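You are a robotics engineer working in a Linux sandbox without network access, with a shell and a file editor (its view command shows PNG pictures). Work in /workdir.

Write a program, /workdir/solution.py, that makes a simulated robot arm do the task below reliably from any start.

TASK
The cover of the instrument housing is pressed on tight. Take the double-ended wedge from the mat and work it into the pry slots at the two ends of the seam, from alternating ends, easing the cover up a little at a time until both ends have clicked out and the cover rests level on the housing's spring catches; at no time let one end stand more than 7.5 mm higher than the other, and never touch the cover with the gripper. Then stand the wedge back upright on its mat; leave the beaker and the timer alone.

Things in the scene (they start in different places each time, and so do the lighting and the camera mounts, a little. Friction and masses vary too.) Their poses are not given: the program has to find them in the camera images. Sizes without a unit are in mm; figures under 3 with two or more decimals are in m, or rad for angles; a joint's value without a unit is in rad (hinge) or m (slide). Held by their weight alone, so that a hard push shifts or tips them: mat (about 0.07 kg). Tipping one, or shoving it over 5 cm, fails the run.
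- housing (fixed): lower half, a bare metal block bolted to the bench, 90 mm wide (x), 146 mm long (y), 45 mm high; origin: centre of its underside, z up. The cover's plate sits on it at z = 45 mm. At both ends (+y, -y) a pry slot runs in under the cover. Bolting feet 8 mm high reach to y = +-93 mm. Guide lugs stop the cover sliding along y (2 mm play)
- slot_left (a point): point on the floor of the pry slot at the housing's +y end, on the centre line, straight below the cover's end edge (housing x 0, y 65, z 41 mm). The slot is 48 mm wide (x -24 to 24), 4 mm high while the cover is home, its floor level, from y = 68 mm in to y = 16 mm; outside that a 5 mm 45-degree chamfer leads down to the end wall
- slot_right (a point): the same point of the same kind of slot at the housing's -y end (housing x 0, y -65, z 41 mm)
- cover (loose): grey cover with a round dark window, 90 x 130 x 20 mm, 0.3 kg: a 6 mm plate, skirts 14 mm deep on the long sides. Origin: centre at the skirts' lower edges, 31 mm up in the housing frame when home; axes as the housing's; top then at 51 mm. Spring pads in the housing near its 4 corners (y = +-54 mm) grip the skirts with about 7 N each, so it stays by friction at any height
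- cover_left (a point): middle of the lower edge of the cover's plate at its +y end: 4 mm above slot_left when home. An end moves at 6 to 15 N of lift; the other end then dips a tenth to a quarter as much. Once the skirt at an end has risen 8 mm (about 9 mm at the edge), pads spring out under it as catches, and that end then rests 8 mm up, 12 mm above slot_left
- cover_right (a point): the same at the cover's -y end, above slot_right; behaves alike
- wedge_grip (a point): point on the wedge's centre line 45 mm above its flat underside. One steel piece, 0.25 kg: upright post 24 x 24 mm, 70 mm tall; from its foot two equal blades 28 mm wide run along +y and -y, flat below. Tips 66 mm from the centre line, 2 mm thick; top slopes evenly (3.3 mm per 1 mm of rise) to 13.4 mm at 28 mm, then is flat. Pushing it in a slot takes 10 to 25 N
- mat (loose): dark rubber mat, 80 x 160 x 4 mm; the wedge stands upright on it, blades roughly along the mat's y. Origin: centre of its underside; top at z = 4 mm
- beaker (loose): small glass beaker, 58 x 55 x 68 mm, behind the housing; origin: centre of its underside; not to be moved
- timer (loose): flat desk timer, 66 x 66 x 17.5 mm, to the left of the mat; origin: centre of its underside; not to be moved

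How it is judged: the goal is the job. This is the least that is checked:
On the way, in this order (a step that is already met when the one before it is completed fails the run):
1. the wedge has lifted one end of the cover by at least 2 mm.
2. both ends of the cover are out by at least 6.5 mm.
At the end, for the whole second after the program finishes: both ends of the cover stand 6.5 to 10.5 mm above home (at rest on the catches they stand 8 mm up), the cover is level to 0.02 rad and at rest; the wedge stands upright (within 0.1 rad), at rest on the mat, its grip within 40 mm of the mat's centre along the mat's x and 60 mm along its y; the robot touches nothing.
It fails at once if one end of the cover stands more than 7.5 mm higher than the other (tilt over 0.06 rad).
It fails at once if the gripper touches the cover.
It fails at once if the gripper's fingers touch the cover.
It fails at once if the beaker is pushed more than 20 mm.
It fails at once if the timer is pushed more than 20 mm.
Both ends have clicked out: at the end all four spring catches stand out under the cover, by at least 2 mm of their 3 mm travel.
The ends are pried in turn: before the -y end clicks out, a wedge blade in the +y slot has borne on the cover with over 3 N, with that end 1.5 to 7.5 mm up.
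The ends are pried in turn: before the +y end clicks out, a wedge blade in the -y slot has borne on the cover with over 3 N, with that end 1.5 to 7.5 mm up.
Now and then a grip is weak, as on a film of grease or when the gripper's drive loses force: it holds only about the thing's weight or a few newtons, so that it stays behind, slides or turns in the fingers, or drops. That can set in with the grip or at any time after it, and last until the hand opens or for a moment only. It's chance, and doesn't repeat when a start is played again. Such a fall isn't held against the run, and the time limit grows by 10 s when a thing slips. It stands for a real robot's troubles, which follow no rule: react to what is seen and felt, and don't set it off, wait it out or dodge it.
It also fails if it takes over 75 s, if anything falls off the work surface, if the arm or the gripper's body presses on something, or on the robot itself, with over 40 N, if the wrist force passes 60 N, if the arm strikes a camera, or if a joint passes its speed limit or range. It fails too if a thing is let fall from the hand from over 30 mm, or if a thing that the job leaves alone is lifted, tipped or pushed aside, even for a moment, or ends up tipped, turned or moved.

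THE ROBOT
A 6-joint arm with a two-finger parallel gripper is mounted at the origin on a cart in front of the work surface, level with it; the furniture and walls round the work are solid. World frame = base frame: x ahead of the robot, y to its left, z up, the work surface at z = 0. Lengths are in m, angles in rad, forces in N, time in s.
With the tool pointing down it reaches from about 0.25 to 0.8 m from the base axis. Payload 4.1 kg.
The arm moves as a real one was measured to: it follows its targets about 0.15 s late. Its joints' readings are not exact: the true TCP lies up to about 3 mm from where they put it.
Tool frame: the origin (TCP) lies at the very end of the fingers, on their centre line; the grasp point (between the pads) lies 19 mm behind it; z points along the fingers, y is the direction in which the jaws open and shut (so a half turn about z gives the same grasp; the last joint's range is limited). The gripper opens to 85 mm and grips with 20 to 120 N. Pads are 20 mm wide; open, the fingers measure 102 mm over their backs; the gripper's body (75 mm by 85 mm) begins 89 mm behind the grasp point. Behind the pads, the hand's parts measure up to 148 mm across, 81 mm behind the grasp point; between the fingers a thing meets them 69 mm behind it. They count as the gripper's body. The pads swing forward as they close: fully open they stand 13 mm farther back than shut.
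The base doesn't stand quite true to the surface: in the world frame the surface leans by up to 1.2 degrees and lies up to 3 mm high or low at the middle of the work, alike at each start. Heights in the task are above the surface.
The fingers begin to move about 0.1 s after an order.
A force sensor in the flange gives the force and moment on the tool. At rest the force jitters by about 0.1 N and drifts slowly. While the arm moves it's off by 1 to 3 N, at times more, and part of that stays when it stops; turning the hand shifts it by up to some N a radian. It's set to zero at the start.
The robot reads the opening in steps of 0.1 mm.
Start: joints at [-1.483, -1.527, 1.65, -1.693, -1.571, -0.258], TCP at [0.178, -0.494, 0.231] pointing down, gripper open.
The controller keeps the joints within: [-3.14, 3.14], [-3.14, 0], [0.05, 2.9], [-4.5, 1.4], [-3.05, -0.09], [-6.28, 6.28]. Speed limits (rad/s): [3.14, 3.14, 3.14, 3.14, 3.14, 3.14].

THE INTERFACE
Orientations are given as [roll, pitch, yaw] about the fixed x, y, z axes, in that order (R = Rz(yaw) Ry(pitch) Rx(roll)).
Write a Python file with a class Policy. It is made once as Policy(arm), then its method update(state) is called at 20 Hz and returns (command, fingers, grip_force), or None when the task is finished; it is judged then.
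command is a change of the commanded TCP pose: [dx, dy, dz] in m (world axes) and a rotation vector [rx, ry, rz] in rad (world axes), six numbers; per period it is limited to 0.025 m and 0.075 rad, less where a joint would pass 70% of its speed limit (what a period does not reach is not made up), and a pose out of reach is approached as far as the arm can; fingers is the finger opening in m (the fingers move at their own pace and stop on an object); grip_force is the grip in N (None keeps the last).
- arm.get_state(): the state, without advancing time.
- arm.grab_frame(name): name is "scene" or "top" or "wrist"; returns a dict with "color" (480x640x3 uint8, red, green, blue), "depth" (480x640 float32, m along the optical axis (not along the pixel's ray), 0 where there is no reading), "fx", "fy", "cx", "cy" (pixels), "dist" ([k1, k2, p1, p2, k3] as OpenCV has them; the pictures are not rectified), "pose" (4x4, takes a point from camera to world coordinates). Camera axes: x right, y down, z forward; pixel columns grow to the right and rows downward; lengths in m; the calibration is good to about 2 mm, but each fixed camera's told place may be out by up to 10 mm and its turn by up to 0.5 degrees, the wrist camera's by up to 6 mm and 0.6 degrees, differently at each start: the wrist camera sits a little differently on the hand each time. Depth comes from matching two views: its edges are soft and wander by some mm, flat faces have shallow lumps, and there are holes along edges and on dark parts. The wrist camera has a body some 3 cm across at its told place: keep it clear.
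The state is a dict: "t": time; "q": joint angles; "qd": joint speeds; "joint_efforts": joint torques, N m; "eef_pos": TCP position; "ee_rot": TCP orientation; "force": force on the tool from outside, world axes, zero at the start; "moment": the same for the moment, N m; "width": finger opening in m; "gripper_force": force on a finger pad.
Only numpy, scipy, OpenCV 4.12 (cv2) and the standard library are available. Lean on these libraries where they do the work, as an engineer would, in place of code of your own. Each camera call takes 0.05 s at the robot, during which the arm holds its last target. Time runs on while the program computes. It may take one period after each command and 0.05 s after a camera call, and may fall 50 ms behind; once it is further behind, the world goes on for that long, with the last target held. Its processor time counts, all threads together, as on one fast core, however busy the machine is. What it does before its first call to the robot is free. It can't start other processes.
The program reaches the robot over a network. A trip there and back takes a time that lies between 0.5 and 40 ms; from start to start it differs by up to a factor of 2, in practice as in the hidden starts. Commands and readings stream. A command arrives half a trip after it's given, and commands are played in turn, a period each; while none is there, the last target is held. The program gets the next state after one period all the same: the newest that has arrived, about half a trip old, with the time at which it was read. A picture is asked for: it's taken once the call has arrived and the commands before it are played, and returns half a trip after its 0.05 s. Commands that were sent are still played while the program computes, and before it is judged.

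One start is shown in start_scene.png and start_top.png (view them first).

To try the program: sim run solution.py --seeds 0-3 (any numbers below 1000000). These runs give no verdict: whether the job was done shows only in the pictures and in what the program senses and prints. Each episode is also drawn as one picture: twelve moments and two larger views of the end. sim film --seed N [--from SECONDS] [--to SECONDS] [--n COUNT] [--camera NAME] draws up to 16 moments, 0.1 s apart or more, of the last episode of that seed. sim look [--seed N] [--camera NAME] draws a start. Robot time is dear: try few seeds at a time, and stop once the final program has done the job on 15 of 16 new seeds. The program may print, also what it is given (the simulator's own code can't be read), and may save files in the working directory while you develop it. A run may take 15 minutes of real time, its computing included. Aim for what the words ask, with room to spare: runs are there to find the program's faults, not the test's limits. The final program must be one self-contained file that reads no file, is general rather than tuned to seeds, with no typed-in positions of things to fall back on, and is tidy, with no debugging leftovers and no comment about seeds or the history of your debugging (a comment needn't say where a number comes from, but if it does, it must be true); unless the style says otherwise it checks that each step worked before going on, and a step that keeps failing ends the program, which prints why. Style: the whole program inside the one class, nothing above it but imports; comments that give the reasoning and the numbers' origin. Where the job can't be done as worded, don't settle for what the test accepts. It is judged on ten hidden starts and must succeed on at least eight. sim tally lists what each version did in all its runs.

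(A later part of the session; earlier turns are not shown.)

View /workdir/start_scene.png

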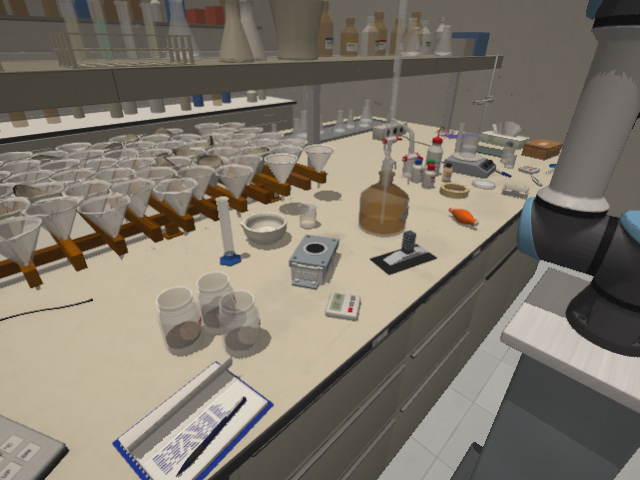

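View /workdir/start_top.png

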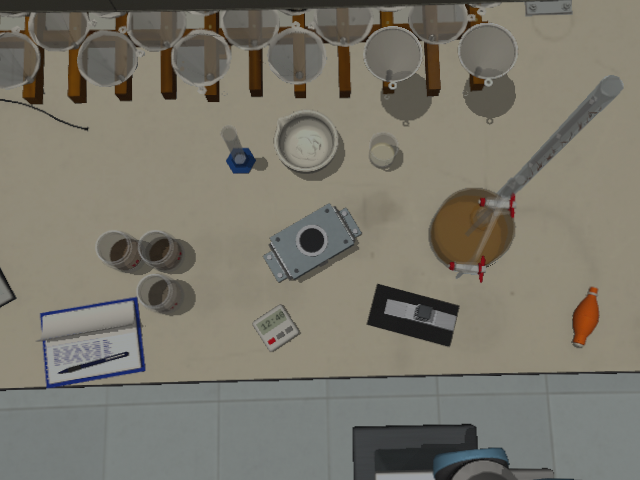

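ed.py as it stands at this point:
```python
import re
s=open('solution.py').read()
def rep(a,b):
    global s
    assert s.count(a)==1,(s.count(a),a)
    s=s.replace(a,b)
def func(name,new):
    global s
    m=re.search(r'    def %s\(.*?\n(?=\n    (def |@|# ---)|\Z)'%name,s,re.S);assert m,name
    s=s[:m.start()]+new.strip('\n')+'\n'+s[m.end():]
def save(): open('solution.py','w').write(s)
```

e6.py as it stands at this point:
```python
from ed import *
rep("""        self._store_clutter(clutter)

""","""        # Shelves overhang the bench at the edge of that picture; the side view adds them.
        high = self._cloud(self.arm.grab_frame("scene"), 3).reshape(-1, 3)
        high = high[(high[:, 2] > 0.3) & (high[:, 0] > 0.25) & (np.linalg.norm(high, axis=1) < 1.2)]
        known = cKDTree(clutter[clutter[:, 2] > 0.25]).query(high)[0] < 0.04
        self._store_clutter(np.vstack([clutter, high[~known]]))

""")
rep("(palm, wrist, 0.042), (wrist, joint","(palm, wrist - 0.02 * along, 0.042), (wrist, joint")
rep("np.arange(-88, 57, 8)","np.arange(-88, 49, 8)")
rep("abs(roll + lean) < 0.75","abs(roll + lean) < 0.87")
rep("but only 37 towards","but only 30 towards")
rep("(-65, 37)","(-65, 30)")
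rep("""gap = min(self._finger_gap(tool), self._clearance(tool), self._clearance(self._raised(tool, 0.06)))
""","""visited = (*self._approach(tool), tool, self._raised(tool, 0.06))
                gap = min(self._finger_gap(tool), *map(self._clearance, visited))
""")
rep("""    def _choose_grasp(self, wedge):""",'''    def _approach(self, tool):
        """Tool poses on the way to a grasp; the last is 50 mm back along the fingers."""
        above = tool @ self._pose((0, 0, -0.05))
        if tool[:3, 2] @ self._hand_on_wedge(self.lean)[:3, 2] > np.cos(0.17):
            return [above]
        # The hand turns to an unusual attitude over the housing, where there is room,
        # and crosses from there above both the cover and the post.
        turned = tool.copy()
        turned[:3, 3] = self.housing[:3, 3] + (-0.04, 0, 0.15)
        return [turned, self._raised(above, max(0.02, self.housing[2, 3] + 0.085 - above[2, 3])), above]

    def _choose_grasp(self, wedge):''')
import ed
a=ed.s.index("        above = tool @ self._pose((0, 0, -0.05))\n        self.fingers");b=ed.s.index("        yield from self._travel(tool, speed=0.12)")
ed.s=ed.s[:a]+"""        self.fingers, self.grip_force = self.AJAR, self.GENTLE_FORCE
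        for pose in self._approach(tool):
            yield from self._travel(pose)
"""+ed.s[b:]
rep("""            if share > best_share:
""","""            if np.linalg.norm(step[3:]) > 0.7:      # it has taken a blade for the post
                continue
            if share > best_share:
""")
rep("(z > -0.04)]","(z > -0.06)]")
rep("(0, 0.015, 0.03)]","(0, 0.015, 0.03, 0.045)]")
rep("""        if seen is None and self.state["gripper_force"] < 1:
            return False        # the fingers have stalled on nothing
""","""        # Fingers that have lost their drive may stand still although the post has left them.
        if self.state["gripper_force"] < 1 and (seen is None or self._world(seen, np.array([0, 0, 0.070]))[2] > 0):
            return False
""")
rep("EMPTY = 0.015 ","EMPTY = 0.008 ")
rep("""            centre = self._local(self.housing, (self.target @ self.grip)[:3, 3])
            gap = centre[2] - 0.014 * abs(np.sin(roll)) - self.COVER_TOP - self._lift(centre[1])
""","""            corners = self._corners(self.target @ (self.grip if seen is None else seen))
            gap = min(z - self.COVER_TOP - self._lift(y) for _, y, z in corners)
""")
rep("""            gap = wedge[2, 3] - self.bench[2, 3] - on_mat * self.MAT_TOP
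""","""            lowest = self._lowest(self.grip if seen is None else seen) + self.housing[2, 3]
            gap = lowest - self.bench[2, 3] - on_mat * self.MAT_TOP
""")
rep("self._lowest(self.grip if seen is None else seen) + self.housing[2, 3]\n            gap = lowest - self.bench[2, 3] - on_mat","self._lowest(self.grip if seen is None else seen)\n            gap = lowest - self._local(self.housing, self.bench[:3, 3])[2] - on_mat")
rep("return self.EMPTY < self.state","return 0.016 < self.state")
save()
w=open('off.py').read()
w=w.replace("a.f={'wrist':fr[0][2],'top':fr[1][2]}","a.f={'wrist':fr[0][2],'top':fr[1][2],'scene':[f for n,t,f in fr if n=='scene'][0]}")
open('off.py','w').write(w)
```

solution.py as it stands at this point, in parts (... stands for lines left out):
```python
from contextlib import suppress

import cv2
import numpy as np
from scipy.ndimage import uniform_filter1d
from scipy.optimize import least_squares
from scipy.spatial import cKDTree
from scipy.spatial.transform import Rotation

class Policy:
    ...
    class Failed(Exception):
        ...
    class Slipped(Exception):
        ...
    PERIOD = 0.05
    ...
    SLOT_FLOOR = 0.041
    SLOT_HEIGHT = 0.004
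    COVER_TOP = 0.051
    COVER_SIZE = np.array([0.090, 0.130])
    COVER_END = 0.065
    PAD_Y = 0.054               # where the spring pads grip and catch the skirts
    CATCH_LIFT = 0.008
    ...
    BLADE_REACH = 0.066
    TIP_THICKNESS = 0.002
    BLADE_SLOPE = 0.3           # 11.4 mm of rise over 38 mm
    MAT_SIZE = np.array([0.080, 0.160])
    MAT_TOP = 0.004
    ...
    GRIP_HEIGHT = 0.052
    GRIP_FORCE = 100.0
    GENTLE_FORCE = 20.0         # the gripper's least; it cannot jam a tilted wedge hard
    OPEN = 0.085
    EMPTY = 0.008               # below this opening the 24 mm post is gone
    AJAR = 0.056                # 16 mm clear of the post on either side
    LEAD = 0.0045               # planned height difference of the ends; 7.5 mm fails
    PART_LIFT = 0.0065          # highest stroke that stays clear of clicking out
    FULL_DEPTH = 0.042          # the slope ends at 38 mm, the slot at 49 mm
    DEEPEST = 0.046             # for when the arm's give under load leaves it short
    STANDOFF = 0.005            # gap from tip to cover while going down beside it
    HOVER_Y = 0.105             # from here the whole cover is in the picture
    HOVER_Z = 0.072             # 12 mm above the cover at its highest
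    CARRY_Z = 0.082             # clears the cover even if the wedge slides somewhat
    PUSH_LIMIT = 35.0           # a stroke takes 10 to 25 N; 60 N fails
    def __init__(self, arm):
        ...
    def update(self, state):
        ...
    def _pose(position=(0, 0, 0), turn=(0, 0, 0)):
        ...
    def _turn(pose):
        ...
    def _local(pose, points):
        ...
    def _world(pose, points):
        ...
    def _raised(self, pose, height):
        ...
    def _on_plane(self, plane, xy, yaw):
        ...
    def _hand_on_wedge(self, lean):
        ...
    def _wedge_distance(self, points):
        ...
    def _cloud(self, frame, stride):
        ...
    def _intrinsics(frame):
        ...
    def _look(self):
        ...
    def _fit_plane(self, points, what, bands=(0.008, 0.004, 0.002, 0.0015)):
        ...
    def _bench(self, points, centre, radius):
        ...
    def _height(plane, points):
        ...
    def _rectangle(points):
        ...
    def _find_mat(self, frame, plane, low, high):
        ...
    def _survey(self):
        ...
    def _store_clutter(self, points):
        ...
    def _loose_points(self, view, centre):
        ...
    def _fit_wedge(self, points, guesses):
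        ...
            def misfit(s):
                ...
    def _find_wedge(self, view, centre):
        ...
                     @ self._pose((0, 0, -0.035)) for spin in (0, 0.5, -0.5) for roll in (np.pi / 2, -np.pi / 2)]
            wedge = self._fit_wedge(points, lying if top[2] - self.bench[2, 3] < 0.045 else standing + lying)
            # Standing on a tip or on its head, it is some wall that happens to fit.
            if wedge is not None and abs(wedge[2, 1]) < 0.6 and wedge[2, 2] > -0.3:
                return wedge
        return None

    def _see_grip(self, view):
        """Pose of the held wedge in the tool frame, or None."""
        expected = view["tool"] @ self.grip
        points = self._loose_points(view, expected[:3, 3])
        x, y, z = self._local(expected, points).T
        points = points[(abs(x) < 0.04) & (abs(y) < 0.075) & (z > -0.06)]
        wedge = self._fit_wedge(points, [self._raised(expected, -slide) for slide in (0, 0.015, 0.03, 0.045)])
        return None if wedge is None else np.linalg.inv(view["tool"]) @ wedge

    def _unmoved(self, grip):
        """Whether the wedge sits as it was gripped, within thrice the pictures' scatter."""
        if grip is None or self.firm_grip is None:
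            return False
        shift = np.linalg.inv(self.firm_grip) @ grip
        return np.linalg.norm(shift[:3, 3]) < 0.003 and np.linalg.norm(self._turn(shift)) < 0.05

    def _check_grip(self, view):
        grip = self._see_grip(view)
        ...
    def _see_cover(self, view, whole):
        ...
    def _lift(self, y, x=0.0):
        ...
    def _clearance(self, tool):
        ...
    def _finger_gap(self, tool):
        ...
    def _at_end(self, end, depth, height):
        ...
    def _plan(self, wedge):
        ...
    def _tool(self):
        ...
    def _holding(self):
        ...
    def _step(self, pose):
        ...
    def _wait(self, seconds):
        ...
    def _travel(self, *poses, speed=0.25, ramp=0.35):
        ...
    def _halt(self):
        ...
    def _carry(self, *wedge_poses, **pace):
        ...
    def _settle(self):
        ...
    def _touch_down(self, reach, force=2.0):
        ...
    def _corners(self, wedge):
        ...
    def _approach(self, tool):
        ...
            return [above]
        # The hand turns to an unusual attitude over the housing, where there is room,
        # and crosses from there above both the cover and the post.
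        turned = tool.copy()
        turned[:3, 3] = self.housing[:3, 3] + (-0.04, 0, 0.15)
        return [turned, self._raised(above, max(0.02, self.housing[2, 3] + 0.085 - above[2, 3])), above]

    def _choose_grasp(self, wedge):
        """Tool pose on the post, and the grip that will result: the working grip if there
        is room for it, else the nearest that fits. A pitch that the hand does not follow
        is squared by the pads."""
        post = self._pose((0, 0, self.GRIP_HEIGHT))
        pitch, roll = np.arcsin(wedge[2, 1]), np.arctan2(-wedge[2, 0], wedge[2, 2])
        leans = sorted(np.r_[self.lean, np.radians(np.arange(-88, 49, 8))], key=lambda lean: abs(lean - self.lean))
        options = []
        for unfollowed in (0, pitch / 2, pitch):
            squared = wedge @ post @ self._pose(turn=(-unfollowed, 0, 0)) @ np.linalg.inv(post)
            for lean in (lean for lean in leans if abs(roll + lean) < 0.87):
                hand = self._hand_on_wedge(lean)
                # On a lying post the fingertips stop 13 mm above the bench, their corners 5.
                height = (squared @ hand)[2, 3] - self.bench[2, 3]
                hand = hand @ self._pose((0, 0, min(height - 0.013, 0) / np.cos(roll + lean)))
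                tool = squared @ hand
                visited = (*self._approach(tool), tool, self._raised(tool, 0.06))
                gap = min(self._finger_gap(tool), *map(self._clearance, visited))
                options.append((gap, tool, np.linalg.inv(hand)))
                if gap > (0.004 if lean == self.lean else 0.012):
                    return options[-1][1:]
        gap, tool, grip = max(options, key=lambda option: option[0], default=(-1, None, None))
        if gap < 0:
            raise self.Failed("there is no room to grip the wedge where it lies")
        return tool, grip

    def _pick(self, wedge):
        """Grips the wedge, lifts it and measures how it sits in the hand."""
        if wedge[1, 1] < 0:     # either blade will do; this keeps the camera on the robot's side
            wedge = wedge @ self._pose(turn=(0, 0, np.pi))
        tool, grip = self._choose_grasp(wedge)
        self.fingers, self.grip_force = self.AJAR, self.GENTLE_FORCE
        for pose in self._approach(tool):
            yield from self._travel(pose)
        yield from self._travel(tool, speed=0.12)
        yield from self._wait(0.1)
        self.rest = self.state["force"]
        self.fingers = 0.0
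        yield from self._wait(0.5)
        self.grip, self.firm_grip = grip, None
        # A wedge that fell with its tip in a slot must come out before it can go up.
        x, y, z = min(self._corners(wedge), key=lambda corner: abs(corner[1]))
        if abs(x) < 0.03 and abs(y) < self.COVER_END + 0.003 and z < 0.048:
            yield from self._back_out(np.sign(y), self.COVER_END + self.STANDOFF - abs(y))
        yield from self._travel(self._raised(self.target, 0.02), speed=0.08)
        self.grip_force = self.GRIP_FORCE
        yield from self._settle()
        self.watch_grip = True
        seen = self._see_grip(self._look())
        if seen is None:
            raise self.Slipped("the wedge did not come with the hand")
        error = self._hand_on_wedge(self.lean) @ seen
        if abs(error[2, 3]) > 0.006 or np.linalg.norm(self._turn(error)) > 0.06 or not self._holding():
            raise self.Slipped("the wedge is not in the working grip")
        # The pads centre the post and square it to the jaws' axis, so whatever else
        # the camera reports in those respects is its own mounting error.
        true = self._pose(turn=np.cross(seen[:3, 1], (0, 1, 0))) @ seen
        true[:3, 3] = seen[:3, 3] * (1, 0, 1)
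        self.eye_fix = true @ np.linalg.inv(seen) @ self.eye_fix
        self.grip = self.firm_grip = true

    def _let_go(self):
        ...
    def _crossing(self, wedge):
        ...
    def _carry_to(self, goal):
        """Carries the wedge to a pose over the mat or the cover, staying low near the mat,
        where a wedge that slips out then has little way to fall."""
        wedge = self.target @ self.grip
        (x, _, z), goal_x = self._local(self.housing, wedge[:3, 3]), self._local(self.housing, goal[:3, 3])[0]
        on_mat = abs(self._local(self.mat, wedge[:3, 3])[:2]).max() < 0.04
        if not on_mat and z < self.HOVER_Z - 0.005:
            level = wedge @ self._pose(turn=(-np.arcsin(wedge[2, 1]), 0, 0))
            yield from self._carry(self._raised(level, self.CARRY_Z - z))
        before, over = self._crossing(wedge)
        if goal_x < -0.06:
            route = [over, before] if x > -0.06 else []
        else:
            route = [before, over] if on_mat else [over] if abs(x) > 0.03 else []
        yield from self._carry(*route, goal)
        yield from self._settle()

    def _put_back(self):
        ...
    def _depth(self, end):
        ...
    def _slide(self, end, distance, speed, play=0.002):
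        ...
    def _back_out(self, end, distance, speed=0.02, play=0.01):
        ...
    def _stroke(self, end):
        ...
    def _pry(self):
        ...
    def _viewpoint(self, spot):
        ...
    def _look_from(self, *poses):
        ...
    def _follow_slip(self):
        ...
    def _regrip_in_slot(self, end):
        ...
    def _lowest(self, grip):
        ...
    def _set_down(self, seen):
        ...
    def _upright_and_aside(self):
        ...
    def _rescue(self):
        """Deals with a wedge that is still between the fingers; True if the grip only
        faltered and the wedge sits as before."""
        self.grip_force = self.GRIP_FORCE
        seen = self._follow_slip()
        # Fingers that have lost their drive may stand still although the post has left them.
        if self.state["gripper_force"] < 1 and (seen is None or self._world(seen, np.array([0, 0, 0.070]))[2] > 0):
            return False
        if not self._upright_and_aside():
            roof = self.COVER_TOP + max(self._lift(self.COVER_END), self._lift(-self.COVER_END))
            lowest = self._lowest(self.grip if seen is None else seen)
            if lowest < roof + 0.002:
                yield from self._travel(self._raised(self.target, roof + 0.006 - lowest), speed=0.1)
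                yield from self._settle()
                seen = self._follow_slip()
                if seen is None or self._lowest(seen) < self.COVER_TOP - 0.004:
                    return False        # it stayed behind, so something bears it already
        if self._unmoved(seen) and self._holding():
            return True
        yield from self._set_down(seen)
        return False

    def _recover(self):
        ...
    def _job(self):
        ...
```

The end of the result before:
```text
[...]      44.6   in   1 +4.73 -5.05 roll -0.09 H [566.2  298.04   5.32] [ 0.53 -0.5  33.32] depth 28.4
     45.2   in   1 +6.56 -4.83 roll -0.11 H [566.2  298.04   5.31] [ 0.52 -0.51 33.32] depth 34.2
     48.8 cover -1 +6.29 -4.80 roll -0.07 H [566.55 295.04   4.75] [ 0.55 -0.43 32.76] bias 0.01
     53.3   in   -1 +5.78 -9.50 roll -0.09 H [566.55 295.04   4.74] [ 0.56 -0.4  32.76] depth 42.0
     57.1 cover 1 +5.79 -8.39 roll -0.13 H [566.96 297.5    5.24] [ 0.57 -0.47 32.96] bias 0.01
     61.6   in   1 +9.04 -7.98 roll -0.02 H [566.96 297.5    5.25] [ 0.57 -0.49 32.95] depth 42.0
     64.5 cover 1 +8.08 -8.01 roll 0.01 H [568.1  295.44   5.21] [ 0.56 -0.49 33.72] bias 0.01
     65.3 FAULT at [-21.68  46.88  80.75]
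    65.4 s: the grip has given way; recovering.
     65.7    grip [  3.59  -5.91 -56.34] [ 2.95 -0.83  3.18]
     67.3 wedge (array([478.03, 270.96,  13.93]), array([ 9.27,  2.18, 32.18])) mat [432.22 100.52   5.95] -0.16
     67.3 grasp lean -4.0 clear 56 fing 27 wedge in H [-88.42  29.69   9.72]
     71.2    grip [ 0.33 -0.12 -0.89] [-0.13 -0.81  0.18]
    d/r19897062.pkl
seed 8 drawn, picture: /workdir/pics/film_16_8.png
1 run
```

```bash
cd /workdir; python3 - <<'E'
from ed import *
func('_see_grip','''
    def _see_grip(self, view):
        """Pose of the wedge in the tool frame, or None if its post is not between the pads."""
        expected = view["tool"] @ self.grip
        points = self._loose_points(view, expected[:3, 3])
        points = points[np.linalg.norm(points - expected[:3, 3], axis=1) < 0.12]
        wedge = self._fit_wedge(points, [self._raised(expected, -slide) for slide in (0, 0.015, 0.03, 0.045)])
        if wedge is None:
            return None
        grip = np.linalg.inv(view["tool"]) @ wedge
        x, y, z = self._world(grip, np.array([0, 0, 0.070]))        # the post's top
        return grip if abs(x) < 0.035 and abs(y) < 0.012 and z < 0.003 else None
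''')
rep("""if self.state["gripper_force"] < 1 and (seen is None or self._world(seen, np.array([0, 0, 0.070]))[2] > 0):""","""if seen is None and self.state["gripper_force"] < 1:""")
func('_crossing','@@');rep("\n@@\n","")
rep("        before, over = self._crossing(wedge)\n","""        # The housing's long side is crossed near its middle, away from the clutter at its ends.
        before, over = [self.housing @ self._pose((across, -0.025, self.CARRY_Z)) for across in (-0.10, 0)]
""")
save()
E
cat > f2.txt <<'E'
FAULTS=[(lambda s,x,y,z,v: x<-120 and z>58, 99,.0245),(lambda s,x,y,z,v: abs(x)<10 and 60<y<90 and v[1]>0, 99,.0245)]
STOP=42
E
cat > f3.txt <<'E'
FAULTS=[(lambda s,x,y,z,v: x<-100 and z>68, 99,.0245)]
STOP=34
E
for i in 2 3; do cat solution.py wrap.py f$i.txt > dev$i.py; done; sim run dev2.py --seeds 7;  sim run dev3.py --seeds 1
```

```text
seed 7: ran (44.63 s, 0.6 s of it while the program computed)
  peaks (forces smoothed over 0.04 s; joint_speed as a share of its limit): {'wrist_N': 15.33, 'joint_speed': 0.57}
  printed:
      4.3 cover 1 +0.02 --0.02 roll -0.06 H [577.59 287.54   5.24] [ 0.42 -0.63 20.41] bias 0.01
      5.8 wedge (array([441.39,  98.42,   6.04]), array([ 0.68, -0.6 , -5.09])) mat [445.04 100.     6.23] -0.1
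      5.8 lean 0.0 {1: 0, -1: 0} clear [34.77 34.29 17.57 19.79]
      5.8 grasp lean -0.0 clear 35 fing 121 wedge in H [-193.57 -129.74    3.82]
      8.8    grip [-0.14 -2.29 -0.86] [ 0.08 -0.44  0.58]
      9.6 FAULT at [-133.4   -63.23   60.49]
    9.8 s: the grip has given way; recovering.
     10.1 grip None
     11.6 wedge (array([512.71, 231.51,   3.94]), array([ 1.13, -0.44, 16.25])) mat [445.04 100.     6.23] -0.1
     11.6 grasp lean -0.0 clear 41 fing 18 wedge in H [-80.35 -29.9   -0.12]
     14.6    grip [-0.42 -0.08 -0.72] [-0.5  -0.95  0.25]
     16.3 FAULT at [-0.07 65.28 74.83]
    16.5 s: the grip has given way; recovering.
     16.8    grip [  0.12  -4.29 -23.45] [-2.9  -1.32 -0.52]
     17.6 grip None
     19.1 wedge (array([543.3 , 378.56,  39.56]), array([-29.37,  -5.94,  20.47])) mat [445.04 100.     6.23] -0.1
     19.1 grasp lean -0.0 clear 17 fing 19 wedge in H [ 0.04 97.81 33.31]
     23.6    grip [0.18 0.25 0.01] [ 0.64 -1.01 -0.14]
     25.2 cover 1 +0.01 -0.07 roll 0.04 H [577.66 290.59   5.87] [ 0.42 -0.72 19.9 ] bias 0.01
     28.7   in   1 +2.00 --0.02 roll 0.02 H [577.66 290.59   6.09] [ 0.34 -0.73 19.9 ] depth 18.9
     29.3   in   1 +3.64 --0.01 roll -0.04 H [577.66 290.59   6.03] [ 0.35 -0.75 19.9 ] depth 24.4
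     32.6 cover -1 +3.50 --0.09 roll -0.07 H [577.33 288.24   4.41] [ 0.35 -0.65 19.81] bias 0.01
     36.4   in   -1 +2.80 -4.45 roll 0.01 H [577.33 288.24   4.46] [ 0.42 -0.66 19.81] depth 28.0
     37.1   in   -1 +2.56 -6.36 roll 0.07 H [577.33 288.24   4.49] [ 0.41 -0.63 19.81] depth 34.4
     40.6 cover 1 +2.39 -6.20 roll 0.05 H [576.47 292.12   5.91] [ 0.43 -0.74 20.02] bias 0.01
    d/r20158919.pkl
seed 7 drawn, picture: /workdir/pics/film_17_7.png
1 run
seed 1: ran (13.88 s, 0.99 s of it while the program computed)
  peaks (forces smoothed over 0.04 s; joint_speed as a share of its limit): {'wrist_N': 6.51, 'joint_speed': 0.58}
  printed:
      4.7 cover 1 +0.07 --0.07 roll -0.12 H [574.66 287.13   5.02] [ 0.18 -0.43 36.96] bias -0.01
      6.3 wedge (array([439.19,  74.89,   5.29]), array([ 0.28, -0.23,  0.45])) mat [441.71  67.03   5.36] 0.0
      6.3 lean 0.0 {1: 0, -1: -0.006} clear [23.06 16.12 18.73 20.01]
      6.3 grasp lean -0.0 clear 23 fing 155 wedge in H [-235.85  -88.16    2.21]
      9.4    grip [ 0.95 -4.04 -1.07] [-0.04 -0.5   0.31]
     10.3 FAULT at [-123.76  -37.94   69.84]
    10.4 s: the grip has given way; recovering.
     10.7 grip None
     12.3 wedge (array([544.89, 231.03,   3.46]), array([ 0.42, -0.45, 37.8 ])) mat [441.71  67.03   5.36] 0.0
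    Stopped: there is no room to grip the wedge where it lies.
    d/r20293426.pkl
seed 1 drawn, picture: /workdir/pics/film_18_1.png
1 run
```

```bash
cd /workdir; python3 - <<'E'
from ed import *
rep("from contextlib import suppress\n","from contextlib import suppress\nfrom itertools import product\n")
func('_choose_grasp','''
    def _choose_grasp(self, wedge):
        """Tool pose on the post, and the grip that will result: the working grip if there
        is room for it, else the nearest that fits. A pitch that the hand does not follow
        is squared by the pads; gripping off centre keeps the fingers from a wall."""
        post = self._pose((0, 0, self.GRIP_HEIGHT))
        pitch, roll = np.arcsin(wedge[2, 1]), np.arctan2(-wedge[2, 0], wedge[2, 2])
        leans = [lean for lean in np.r_[self.lean, np.radians(np.arange(-88, 49, 8))]
                 if abs(roll + lean) < np.radians(50)]      # any flatter and the wrist nears the bench
        leans.sort(key=lambda lean: abs(lean - self.lean))
        best = (0.002, None, None)
        for unfollowed, lean, off_centre in product((0, pitch / 2, pitch), leans, (0, -0.007, 0.007)):
            squared = wedge @ post @ self._pose(turn=(-unfollowed, 0, 0)) @ np.linalg.inv(post)
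            hand = self._pose((off_centre, 0, 0)) @ self._hand_on_wedge(lean)
            # On a lying post the TCP stops 13 mm above the bench, the pads' corners about 5.
            height = (squared @ hand)[2, 3] - self.bench[2, 3]
            hand = hand @ self._pose((0, 0, min(height - 0.013, 0) / np.cos(roll + lean)))
            tool = squared @ hand
            gap = self._finger_gap(tool)
            for pose in (tool, self._raised(tool, 0.06), *self._approach(tool)):
                if gap > best[0]:
                    gap = min(gap, self._clearance(pose))
            if gap > best[0]:
                best = (gap, tool, np.linalg.inv(hand))
                if gap > (0.004 if lean == self.lean else 0.012):
                    break
        if best[1] is None:
            raise self.Failed("there is no room to grip the wedge where it lies")
        return best[1:]
''')
save()
E
cat solution.py wrap.py f3.txt > dev3.py;  sim run dev3.py --seeds 1; cat solution.py
```

```text
seed 1: ran (36.63 s, 0.7 s of it while the program computed)
  peaks (forces smoothed over 0.04 s; joint_speed as a share of its limit): {'wrist_N': 18.74, 'joint_speed': 0.58}
  printed:
      4.4 cover 1 +0.05 --0.05 roll -0.00 H [574.28 287.5    5.  ] [ 0.18 -0.42 36.78] bias 0.04
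      6.0 wedge (array([439.28,  75.67,   5.22]), array([ 0.05, -0.15,  0.26])) mat [441.32  67.39   5.38] 0.0
      6.0 lean 0.0 {1: 0, -1: -0.006} clear [23.46 16.12 18.59 19.86]
      6.0 grasp lean -0.0 clear 23 fing 154 wedge in H [-234.95  -88.84    2.14]
      9.1    grip [ 0.75 -4.26 -1.  ] [ 0.29 -0.59  0.15]
     10.0 FAULT at [-123.66  -38.05   69.82]
    10.1 s: the grip has given way; recovering.
     10.4 grip None
     12.0 wedge (array([543.42, 231.09,   3.41]), array([-0.01, -0.41, 38.81])) mat [441.32  67.39   5.38] 0.0
     12.0 grasp lean -0.0 clear 33 fing 4 wedge in H [-58.5  -26.7   -0.09]
     15.0    grip [ 7.82 -0.62 -0.54] [-0.24 -1.1   0.13]
     17.1 cover 1 +0.19 -0.18 roll -0.24 H [574.48 295.36   5.32] [ 0.26 -0.66 36.65] bias 0.04
     20.5   in   1 +1.95 -0.07 roll -0.20 H [574.48 295.36   5.56] [ 0.23 -0.68 36.65] depth 19.3
     21.2   in   1 +3.84 -0.02 roll 0.01 H [574.48 295.36   5.52] [ 0.23 -0.67 36.65] depth 25.4
     24.5 cover -1 +3.63 -0.01 roll 0.09 H [575.43 292.44   3.7 ] [ 0.24 -0.57 36.51] bias 0.04
     28.4   in   -1 +2.91 -4.59 roll -0.27 H [575.43 292.44   3.7 ] [ 0.29 -0.55 36.51] depth 28.4
     29.1   in   -1 +2.61 -6.51 roll -0.54 H [575.43 292.44   3.74] [ 0.28 -0.56 36.51] depth 34.7
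     32.6 cover 1 +2.52 -6.23 roll -0.45 H [573.69 296.04   5.36] [ 0.26 -0.66 36.45] bias 0.04
    d/r20359802.pkl
seed 1 drawn, picture: /workdir/pics/film_19_1.png
1 run
from contextlib import suppress
from itertools import product

import cv2
import numpy as np
from scipy.ndimage import uniform_filter1d
from scipy.optimize import least_squares
from scipy.spatial import cKDTree
from scipy.spatial.transform import Rotation


class Policy:
    """Pries the cover up with the wedge, from alternating ends.

    The jaws close on the post along the blades, so the pads take the push and
    its tipping moment face on, and the wrist camera, which sits on the robot's
    side of the hand, sees both blades and the cover at either end. Every stroke
    is aimed from a picture that holds both wedge and cover, so the camera's
    mounting error and the arm's position error cancel.

    The job is one generator that yields a command per period. Poses are 4x4
    matrices; units are m, rad, N, s. An `end` is +1 or -1, along the housing's y.
    """

    class Failed(Exception):
        """A step kept failing: the program ends."""

    class Slipped(Exception):
        """The wedge is no longer held firmly where it was gripped."""

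    PERIOD = 0.05

    # Housing and cover, from the task's figures.
    SLOT_FLOOR = 0.041
    SLOT_HEIGHT = 0.004
    COVER_TOP = 0.051
    COVER_SIZE = np.array([0.090, 0.130])
    COVER_END = 0.065
    PAD_Y = 0.054               # where the spring pads grip and catch the skirts
    CATCH_LIFT = 0.008

    # Wedge and mat, from the task's figures.
    BLADE_REACH = 0.066
    TIP_THICKNESS = 0.002
    BLADE_SLOPE = 0.3           # 11.4 mm of rise over 38 mm
    MAT_SIZE = np.array([0.080, 0.160])
    MAT_TOP = 0.004

    # The pads then span 33 to 70 mm of the 70 mm post, which keeps the fingertips
    # well above the raised cover (its top is 19.4 mm above the blade's underside).
    GRIP_HEIGHT = 0.052
    GRIP_FORCE = 100.0
    GENTLE_FORCE = 20.0         # the gripper's least; it cannot jam a tilted wedge hard
    OPEN = 0.085
    EMPTY = 0.008               # below this opening the 24 mm post is gone
    AJAR = 0.056                # 16 mm clear of the post on either side

    LEAD = 0.0045               # planned height difference of the ends; 7.5 mm fails
    PART_LIFT = 0.0065          # highest stroke that stays clear of clicking out
    FULL_DEPTH = 0.042          # the slope ends at 38 mm, the slot at 49 mm
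    DEEPEST = 0.046             # for when the arm's give under load leaves it short
    STANDOFF = 0.005            # gap from tip to cover while going down beside it
    HOVER_Y = 0.105             # from here the whole cover is in the picture
    HOVER_Z = 0.072             # 12 mm above the cover at its highest
    CARRY_Z = 0.082             # clears the cover even if the wedge slides somewhat
    PUSH_LIMIT = 35.0           # a stroke takes 10 to 25 N; 60 N fails

    def __init__(self, arm):
        cv2.setNumThreads(1)            # the time of all threads is charged
        self.arm = arm
        self.state = None
        self.target = None              # commanded tool pose
        self.fingers = self.OPEN
        self.grip_force = self.GRIP_FORCE
        self.rays = {}
        self.tool_from_camera = None    # the wrist camera's mount as told
        self.eye_fix = np.eye(4)        # its correction, in the tool frame
        self.grip = None                # wedge pose in the tool frame while held
        self.firm_grip = None           # the same, as measured after a good working grip
        self.watch_grip = False
        self.in_slot = 0                # the end at which the wedge is lowered, if any
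        self.rest = None                # force reading with the wedge hanging free
        self.height_bias = None
        self.end = 1
        self.released = {1: False, -1: False}
        self.opened = False
        self.job = self._job()

    def update(self, state):
        self.state = state
        try:
            return next(self.job), self.fingers, self.grip_force
        except StopIteration:
            print("Done: the cover rests on its catches and the wedge stands on the mat.")
        except self.Failed as reason:
            print(f"Stopped: {reason}.")
        return None

    # ------------------------------------------------------------------ geometry

    @staticmethod
    def _pose(position=(0, 0, 0), turn=(0, 0, 0)):
        pose = np.eye(4)
        pose[:3, :3] = Rotation.from_rotvec(turn).as_matrix()
        pose[:3, 3] = position
        return pose

    @staticmethod
    def _turn(pose):
        return Rotation.from_matrix(pose[:3, :3]).as_rotvec()

    @staticmethod
    def _local(pose, points):
        return (points - pose[:3, 3]) @ pose[:3, :3]

    @staticmethod
    def _world(pose, points):
        return points @ pose[:3, :3].T + pose[:3, 3]

    def _raised(self, pose, height):
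        return self._pose((0, 0, height)) @ pose

    def _on_plane(self, plane, xy, yaw):
        """Frame standing on the plane z = ax + by + c."""
        tilt = self._pose((*xy, plane @ (*xy, 1)), (plane[1], -plane[0], 0))
        return tilt @ self._pose(turn=(0, 0, yaw))

    def _hand_on_wedge(self, lean):
        """Tool pose in the wedge frame: from above, leaning about the jaws' axis."""
        at_pads = self._pose((0, 0, self.GRIP_HEIGHT), (0, np.pi + lean, 0))
        return at_pads @ self._pose((0, 0, 0.019))      # the TCP is 19 mm past the pads

    def _wedge_distance(self, points):
        """Signed distance to the wedge's surface, for points in its frame."""
        x, y, z = abs(points[..., 0]), abs(points[..., 1]), points[..., 2]
        slope = z - self.TIP_THICKNESS - (self.BLADE_REACH - y) * self.BLADE_SLOPE
        blade = np.maximum.reduce([x - 0.014, y - self.BLADE_REACH, z - 0.0134, -z,
                                   slope / np.hypot(1, self.BLADE_SLOPE)])
        post = np.maximum.reduce([x - 0.012, y - 0.012, z - 0.070, -z])
        return np.minimum(blade, post)

    # ---------------------------------------------------------------- perception

    def _cloud(self, frame, stride):
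        """World point for every stride-th pixel; NaN where there is no depth."""
        key = (frame["fx"], stride)
        if key not in self.rays:
            pixels = np.dstack(np.meshgrid(np.arange(0., 640, stride), np.arange(0., 480, stride)))
            flat = cv2.undistortPoints(pixels.reshape(-1, 1, 2), self._intrinsics(frame), frame["dist"])
            self.rays[key] = np.dstack([flat.reshape(pixels.shape), np.ones(pixels.shape[:2])])
        depth = frame["depth"][::stride, ::stride, None]
        return self._world(frame["pose"], self.rays[key] * np.where(depth > 0, depth, np.nan))

    @staticmethod
    def _intrinsics(frame):
        return np.array([[frame["fx"], 0, frame["cx"]], [0, frame["fy"], frame["cy"]], [0, 0, 1]])

    def _look(self):
        """Wrist picture, with the tool pose at that moment and the points seen."""
        view = dict(self.arm.grab_frame("wrist"))
        view["tool"] = view["pose"] @ self.tool_from_camera
        view["pose"] = view["tool"] @ self.eye_fix @ np.linalg.inv(self.tool_from_camera)
        # Depth is smeared across edges: drop pixels whose neighbours differ by over 2.5%.
        depth, box = view["depth"], np.ones((3, 3), np.uint8)
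        spread = cv2.dilate(depth, box) - cv2.erode(np.where(depth > 0, depth, np.float32(9)), box)
        view["depth"] = np.where(spread < 0.025 * depth, depth, 0)
        points = self._cloud(view, 2).reshape(-1, 3)
        points = points[np.isfinite(points[:, 0])]
        # The hand is all that lies just behind the TCP, but for the gap between the pads.
        x, y, z = self._local(view["tool"], points).T
        gap = (abs(y) < self.state["width"] / 2 - 0.005) & (z > -0.065)
        view["points"] = points[(z > 0.004) | gap | (abs(x) > 0.045) | (abs(y) > 0.085)]
        return view

    def _fit_plane(self, points, what, bands=(0.008, 0.004, 0.002, 0.0015)):
        """Plane z = ax + by + c through the bulk of the points."""
        design = np.c_[points[:, :2], np.ones(len(points))]
        plane = np.array([0, 0, np.median(points[:, 2]) if len(points) else 0])
        for band in (2 * bands[0], *bands):
            near = abs(design @ plane - points[:, 2]) < band
            if near.sum() < 200:
                raise self.Failed(f"{what} cannot be seen")
            plane = np.linalg.lstsq(design[near], points[near, 2], rcond=None)[0]
        return plane

    def _bench(self, points, centre, radius):
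        near = (abs(points[:, 2]) < 0.03) & (np.linalg.norm(points[:, :2] - centre[:2], axis=1) < radius)
        return self._fit_plane(points[near][::3], "the bench")

    @staticmethod
    def _height(plane, points):
        return points[..., 2] - points[..., :2] @ plane[:2] - plane[2]

    @staticmethod
    def _rectangle(points):
        """Centre, (short, long) sides and yaw of the outline; the long side is its y."""
        centre, size, angle = cv2.minAreaRect(points[:, :2].astype(np.float32))
        angle += 90 * (size[0] > size[1])
        return np.array(centre), np.sort(size), np.radians((angle + 90) % 180 - 90)

    def _find_mat(self, frame, plane, low, high):
        """Mat pose within the box low..high: where a mat-shaped border is darkest
        against its surround. Colour is used, as the dark rubber gives poor depth."""
        cell = 0.002
        grid = np.dstack(np.meshgrid(np.arange(low[0], high[0], cell), np.arange(low[1], high[1], cell)))
        spots = np.dstack([grid, grid @ plane[:2] + plane[2] + self.MAT_TOP])
        seen = self._local(frame["pose"], spots)
        flat = seen[..., :2] / seen[..., 2:]
        flat *= 1 + frame["dist"][0] * (flat ** 2).sum(-1, keepdims=True)
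        pixels = (flat * (frame["fx"], frame["fy"]) + (frame["cx"], frame["cy"])).astype(np.float32)
        shade = np.log(5 + cv2.remap(frame["color"], pixels, None, cv2.INTER_LINEAR).mean(-1))
        depth = cv2.remap(frame["depth"], pixels, None, cv2.INTER_NEAREST, borderValue=9)
        level = abs(depth - seen[..., 2]) < 0.02
        shade -= np.median(shade[level])
        shade[~level & (cv2.blur(np.float32(level), (25, 25)) < 0.3)] = 0    # floor, tall clutter

        offsets = np.dstack(np.meshgrid(*[np.arange(-52, 53) * cell] * 2))
        best = (-np.inf,)
        for yaw in np.radians(np.arange(-45, 46, 3)):
            outside = (abs(offsets @ self._pose(turn=(0, 0, yaw))[:2, :2]) - self.MAT_SIZE / 2).max(-1)
            surround, border = (outside > 0) & (outside < 0.012), (outside < 0) & (outside > -0.012)
            contrast = cv2.filter2D(np.float32(shade), -1, surround / surround.sum() - border / border.sum())
            _, score, _, (column, row) = cv2.minMaxLoc(contrast)
            if score > best[0]:
                best = (score, grid[row, column], yaw)
        if best[0] < 0.3:
            raise self.Failed("the mat was not found")
        return self._on_plane(plane, *best[1:]) @ self._pose((0, 0, self.MAT_TOP))

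    def _survey(self):
        """Housing, mat and clutter from the top camera (good to some 20 mm only)."""
        frame = self.arm.grab_frame("top")
        cloud = self._cloud(frame, 1)
        plane = self._bench(cloud[::2, ::2].reshape(-1, 3), np.zeros(2), 0.8)
        height = self._height(plane, cloud)
        count, labels, stats, _ = cv2.connectedComponentsWithStats(np.uint8(abs(height - self.COVER_TOP) < 0.01))
        outlines = [self._rectangle(cloud[labels == i]) for i in range(1, count)
                    if stats[i, cv2.CC_STAT_AREA] > 1500]
        # At this coarse scale the housing's shoulders add up to 16 mm to the length.
        outlines = [o for o in outlines if abs(o[1] - self.COVER_SIZE - (0, 0.008)).max() < 0.015]
        if len(outlines) != 1:
            raise self.Failed("the housing was not found")
        centre, _, yaw = outlines[0]
        self.housing = self._on_plane(plane, centre, yaw)
        self.mat = self._find_mat(frame, plane, (0.2, -0.5), (0.85, 0.7))      # the arm's reach
        clutter = cloud[(height > 0.009) & (cloud[..., 0] > 0.25)]
        for pose, half_size in ((self.housing, (0.058, 0.105)), (self.mat, (0.06, 0.10))):
            inside = self._local(pose, clutter)
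            clutter = clutter[(abs(inside[:, :2]) > half_size).any(1) | (inside[:, 2] > 0.09)]
        # Shelves overhang the bench at the edge of that picture; the side view adds them.
        high = self._cloud(self.arm.grab_frame("scene"), 3).reshape(-1, 3)
        high = high[(high[:, 2] > 0.3) & (high[:, 0] > 0.25) & (np.linalg.norm(high, axis=1) < 1.2)]
        known = cKDTree(clutter[clutter[:, 2] > 0.25]).query(high)[0] < 0.04
        self._store_clutter(np.vstack([clutter, high[~known]]))

    def _store_clutter(self, points):
        self.clutter = cKDTree(points, balanced_tree=False, compact_nodes=False)
        # Walls are hidden from above, so low things also count with their whole footprint.
        self.footprints = cKDTree(points[points[:, 2] < 0.15, :2], balanced_tree=False, compact_nodes=False)

    def _loose_points(self, view, centre):
        """Points near centre that belong to neither bench, mat, housing nor clutter."""
        points = view["points"]
        points = points[np.linalg.norm(points[:, :2] - centre[:2], axis=1) < 0.16]
        plane = self._bench(points, centre, 0.16)
< truncated lines 290-625 >
... else:
            route = [before, over] if on_mat else [over] if abs(x) > 0.03 else []
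        yield from self._carry(*route, goal)
        yield from self._settle()

    def _put_back(self):
        """Stands the wedge in the middle of the mat and checks it there."""
        yield from self._carry_to(self._raised(self.mat, 0.028))
        view = self._look()
        self._check_grip(view)
        bench = self._bench(view["points"], self.mat[:3, 3], 0.16)
        self.mat = self._on_plane(bench, self.mat[:2, 3], np.arctan2(self.mat[1, 0], self.mat[0, 0]))
        self.mat = self._raised(self.mat, self.MAT_TOP)
        yield from self._carry(self._raised(self.mat, 0.004), speed=0.1)
        if not (yield from self._touch_down(0.012)):
            raise self.Failed("the wedge did not meet the mat")
        yield from self._let_go()
        yield from self._settle()
        wedge = self._find_wedge(self._look(), self.mat[:3, 3])
        if wedge is None:
            raise self.Failed("the wedge is not seen on the mat")
        placed = np.linalg.inv(self.mat) @ wedge
        if abs(placed[:2, 3]).max() > 0.025 or placed[2, 2] < np.cos(0.07):
            raise self.Slipped("the wedge does not stand properly on the mat")

    # -------------------------------------------------------------------- prying

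    def _depth(self, end):
        """How far the tip is in under the cover's edge."""
        return self.COVER_END + self.BLADE_REACH - end * self._local(self.housing, (self.target @ self.grip)[:3, 3])[1]

    def _slide(self, end, distance, speed, play=0.002):
        """Slides the blade into the slot (out of it if distance is negative), riding
        lightly on its floor within `play` of the present height; False if blocked."""
        up, risen = self.housing[:3, 2], 0.0
        steps = int(np.ceil(abs(distance) / speed / self.PERIOD))
        for _ in range(steps):
            force = self.state["force"] - self.rest
            if np.linalg.norm(force) > (self.PUSH_LIMIT if distance > 0 else 50):
                yield from self._halt()
                return False
            # The arm is some 20 N/mm stiff and lags, hence the low gain on the 2 N set point.
            rise = np.clip(8e-6 * (force @ up - 2.0), -0.002 - risen, play - risen)
            risen += rise
            yield from self._step(self._pose(-end * self.housing[:3, 1] * distance / steps + up * rise) @ self.target)
        return True

    def _back_out(self, end, distance, speed=0.02, play=0.01):
        if not (yield from self._slide(end, -distance, speed, play)):
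            raise self.Failed("the wedge is stuck in the slot")
        yield from self._wait(0.15)

    def _stroke(self, end):
        """One visit to a slot: raises that end as far as the other end allows."""
        near, far = self._lift(end * self.COVER_END), self._lift(-end * self.COVER_END)
        # The far end dips by up to a quarter of what this end rises.
        goal = (self.LEAD + far + 0.25 * near) / 1.25
        full = goal > self.CATCH_LIFT + 0.0005
        goal = min(goal, self.PART_LIFT)
        if self.released[end] or (not full and goal < near + 0.001):
            self.end = -end
            return
        depth = self.FULL_DEPTH if full else (goal + self.SLOT_HEIGHT - self.TIP_THICKNESS) / self.BLADE_SLOPE

        # The 2 mm tip has 2 mm of play in a closed slot: aim for the middle of that.
        level = self.SLOT_FLOOR + self.height_bias + 0.001
        yield from self._carry(self._at_end(end, -self.STANDOFF, self.HOVER_Z), speed=0.15, ramp=0.25)
        self.in_slot = end
        yield from self._carry(self._at_end(end, -self.STANDOFF, level), speed=0.08, ramp=0.25)
        yield from self._settle()
        # The way down adds some tenths of a millimetre of error, so aim again from here.
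        view = self._look()
        self._check_grip(view)
        self._see_cover(view, whole=False)
        yield from self._carry(self._at_end(end, -self.STANDOFF, level), speed=0.02, ramp=0.1)
        self.rest = self.state["force"]
        # Slowly past the edge, the only place where the tip could butt against something.
        entered = yield from self._slide(end, self.STANDOFF + 0.004, 0.012)
        for _ in range(3):
            if not entered:
                break
            entered = yield from self._slide(end, depth - self._depth(end), 0.022)
            yield from self._settle()
            self._see_cover(self._look(), whole=False)
            if full:
                lowest = min(self._lift(end * self.PAD_Y, x) for x in (-0.045, 0.045))
                self.released[end] = lowest > self.CATCH_LIFT + 0.0003
                short = self.CATCH_LIFT + 0.001 - lowest
            else:
                short = goal - self._lift(end * self.COVER_END)
            if short < 0.0005 or depth >= self.DEEPEST:
                break
            depth = min(depth + short / self.BLADE_SLOPE, self.DEEPEST)
        self.end = end if self.released[-end] else -end
        yield from self._back_out(end, self._depth(end) + self.STANDOFF, speed=0.04, play=0.002)
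        yield from self._carry(self._at_end(end, -self.STANDOFF, self.HOVER_Z), speed=0.12, ramp=0.25)
        # A wedge that had stayed behind would be driven into the cover by the next move.
        yield from self._wait(0.15)
        self._check_grip(self._look())
        self.in_slot = 0

    def _pry(self):
        """Works the ends in turn until both are seen resting on their catches."""
        for _ in range(9):
            yield from self._carry_to(self.housing @ self._pose((self.aside[self.end], self.end * self.HOVER_Y, self.HOVER_Z)))
            view = self._look()
            self._check_grip(view)
            self._see_cover(view, whole=True)
            for end in (1, -1):
                self.released[end] &= abs(self._lift(end * self.PAD_Y) - self.CATCH_LIFT) < 0.001
            if all(self.released.values()):
                self.opened = True
                return
            yield from self._stroke(self.end)
        raise self.Failed("the cover does not come to rest on its catches")

    # ------------------------------------------------------------------- the job

    def _viewpoint(self, spot):
        """A tool pose above a spot, clear of the clutter, leaning back to keep the hand
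        out of the picture."""
        poses = [self._pose(spot + (-0.01, aside, 0.135), (0, np.pi - 0.17, 0)) for aside in (0.01, 0.05, -0.03, 0.09)]
        return max(poses, key=lambda pose: min(self._clearance(pose), 0.035))

    def _look_from(self, *poses):
        self.fingers = self.OPEN
        yield from self._travel(*poses, speed=0.3)
        yield from self._settle()
        return self._look()

    def _follow_slip(self):
        """Pose of the wedge in the hand, or None. Only its place is taken into the grip,
        since a turn in the fingers rights itself when the wedge is stood down."""
        view = self._look()
        with suppress(self.Failed):     # a broken-off stroke has moved the cover, if it is in view
            self._see_cover(view, whole=False)
        seen = self._see_grip(view)
        if seen is not None:
            self.grip = self.grip.copy()
            self.grip[:3, 3] = seen[:3, 3]
        return seen

    def _regrip_in_slot(self, end):
        """Takes a fresh grip while the slot's floor bears the wedge, and draws it out."""
        if self._depth(end) < -0.002:
            seen = self._follow_slip()
            slid = (self.grip - self.firm_grip)[2, 3]
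            if seen is None or slid < 0.003:
                return
            if abs(self._corners(self.target @ seen)[:, 2] - self.SLOT_FLOOR + 0.002).max() > 0.005:
                return      # it is not caught level on the slot's lip
            if (yield from self._touch_down(slid, force=6.0)):
                return      # the grip is firm again
            self.grip = self.firm_grip
            yield from self._slide(end, 0.005 - self._depth(end), 0.012)
            yield from self._settle()
        elif self._holding():
            yield from self._back_out(end, self._depth(end) + self.STANDOFF)
            return
        self.grip_force = self.GENTLE_FORCE
        for opening in (0.030, 0.038):      # narrow, so the pads still keep it from toppling
            self.fingers = opening
            yield from self._wait(0.35)
            self.fingers = 0.0
            yield from self._wait(0.4)
            if self.state["gripper_force"] > 0.5 * self.GENTLE_FORCE:
                break
        yield from self._back_out(end, self._depth(end) + self.STANDOFF)

    def _lowest(self, grip):
        return self._corners(self.target @ grip)[:, 2].min()

    def _set_down(self, seen):
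        """Stands a badly held wedge on a level place: the cover, if it is at the housing
        or held at an angle, else the bench or mat straight below."""
        wedge = self.target @ self.grip
        x, y, _ = self._local(self.housing, wedge[:3, 3])
        if self._upright_and_aside():
            on_mat = (abs(self._local(self.mat, wedge[:3, 3])[:2]) < self.MAT_SIZE / 2 + 0.02).all()
            lowest = self._lowest(self.grip if seen is None else seen)
            gap = lowest - self._local(self.housing, self.bench[:3, 3])[2] - on_mat * self.MAT_TOP
        else:
            y = np.clip(y, -0.035, 0.035)
            place = self.housing @ self._pose((0, y, self.COVER_TOP + self._lift(y)), (self.cover[1], 0, 0))
            # The wedge keeps its attitude on the way and is turned where there is room.
            # The hand may lean 65 degrees towards the robot but only 30 towards the clutter.
            # The rest, 23 degrees at most, rights itself: the wedge topples only past 30.
            lean = np.arctan2(-self.grip[2, 0], -self.grip[2, 2])
            roll = np.clip(lean, *np.radians((-65, 30))) - lean
            height = max(wedge[2, 3] - place[2, 3], 0.014 * abs(roll) + 0.004)
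            wedge[:2, 3] = place[:2, 3]
            yield from self._carry(wedge, speed=0.12)
            yield from self._carry(self._raised(place, height) @ self._pose(turn=(0, roll, 0)), ramp=0.2)
            yield from self._wait(0.2)
            seen = self._follow_slip()
            corners = self._corners(self.target @ (self.grip if seen is None else seen))
            gap = min(z - self.COVER_TOP - self._lift(y) for _, y, z in corners)
        if self.state["width"] > self.EMPTY and gap > 0.003:
            feel = 0.04 if seen is None else 0.005      # unseen, it may hang by the post's very top
            yield from self._travel(self._raised(self.target, min(feel - gap, 0)), speed=0.08)
            # It stops just short, since pressing on the cover would push that back down.
            yield from self._touch_down(min(gap, feel) - 0.0015)

    def _upright_and_aside(self):
        """The wedge is on the mat's side of the housing, clear of it, in the working grip."""
        wedge = self.target @ self.grip
        working = (self._hand_on_wedge(self.lean) @ self.grip)[2, 2] > np.cos(0.1) and wedge[2, 2] > np.cos(0.1)
        return working and self._corners(wedge)[:, 0].max() < -0.055

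    def _rescue(self):
        """Deals with a wedge that is still between the fingers; True if the grip only
        faltered and the wedge sits as before."""
        self.grip_force = self.GRIP_FORCE
        seen = self._follow_slip()
        # Fingers that have lost their drive may stand still although the post has left them.
        if seen is None and self.state["gripper_force"] < 1:
            return False
        if not self._upright_and_aside():
            roof = self.COVER_TOP + max(self._lift(self.COVER_END), self._lift(-self.COVER_END))
            lowest = self._lowest(self.grip if seen is None else seen)
            if lowest < roof + 0.002:
                yield from self._travel(self._raised(self.target, roof + 0.006 - lowest), speed=0.1)
                yield from self._settle()
                seen = self._follow_slip()
                if seen is None or self._lowest(seen) < self.COVER_TOP - 0.004:
                    return False        # it stayed behind, so something bears it already
        if self._unmoved(seen) and self._holding():
            return True
        yield from self._set_down(seen)
        return False

    def _recover(self):
        """Ends with the wedge held well again; it is not let go of in the air."""
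        self.watch_grip = False
        spot = self.mat[:3, 3]
        if self.grip is not None:
            end, self.in_slot = self.in_slot, 0
            if end and self._depth(end) >= -0.002:
                self.grip_force = self.GENTLE_FORCE
            yield from self._settle()
            if end and self.state["width"] > self.EMPTY:
                yield from self._regrip_in_slot(end)
            if self.state["width"] > self.EMPTY and (yield from self._rescue()):
                self.watch_grip = True
                return
            spot = (self.target @ self.grip)[:3, 3]
            yield from self._let_go()
        wedge = None
        if self.target[2, 2] < -np.cos(0.4):        # pointing down, the hand may see it from here
            yield from self._settle()
            wedge = self._find_wedge(self._look(), spot)
        if wedge is None:
            view = yield from self._look_from(self._viewpoint(np.r_[spot[:2], self.housing[2, 3] + 0.04]))
            wedge = self._find_wedge(view, spot)
        if wedge is None:
            raise self.Failed("the wedge is lost")
        yield from self._pick(wedge)

    def _job(self):
        self.target = self._tool()
        self.tool_from_camera = np.linalg.inv(self.arm.grab_frame("wrist")["pose"]) @ self.target
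        self._survey()
        rough = self.housing[:3, 3]
        view = yield from self._look_from(self._viewpoint(self.mat[:3, 3]), self._viewpoint(rough + (0.03, 0, 0.02)))
        self._see_cover(view, whole=True)
        # The housing, seen by both cameras, ties the top camera's findings to the arm.
        offset = self.housing[:3, 3] - rough
        self._store_clutter(self.clutter.data + offset)
        spot = self.mat[:3, 3] + offset
        view = yield from self._look_from(self._viewpoint(spot))
        self.mat = self._find_mat(view, self._bench(view["points"], spot, 0.2), spot[:2] - 0.13, spot[:2] + 0.13)
        wedge = self._find_wedge(view, spot)
        if wedge is None:
            raise self.Failed("the wedge was not found on the mat")
        self._plan(wedge)
        take = self._pick(wedge)
        for _ in range(7):
            try:
                yield from take
                if not self.opened:
                    yield from self._pry()
                yield from self._put_back()
                return
            except self.Slipped as reason:
                print(f"{self.state['t']:.1f} s: {reason}; recovering.")
                take = self._recover()
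        raise self.Failed("the wedge keeps slipping")
```

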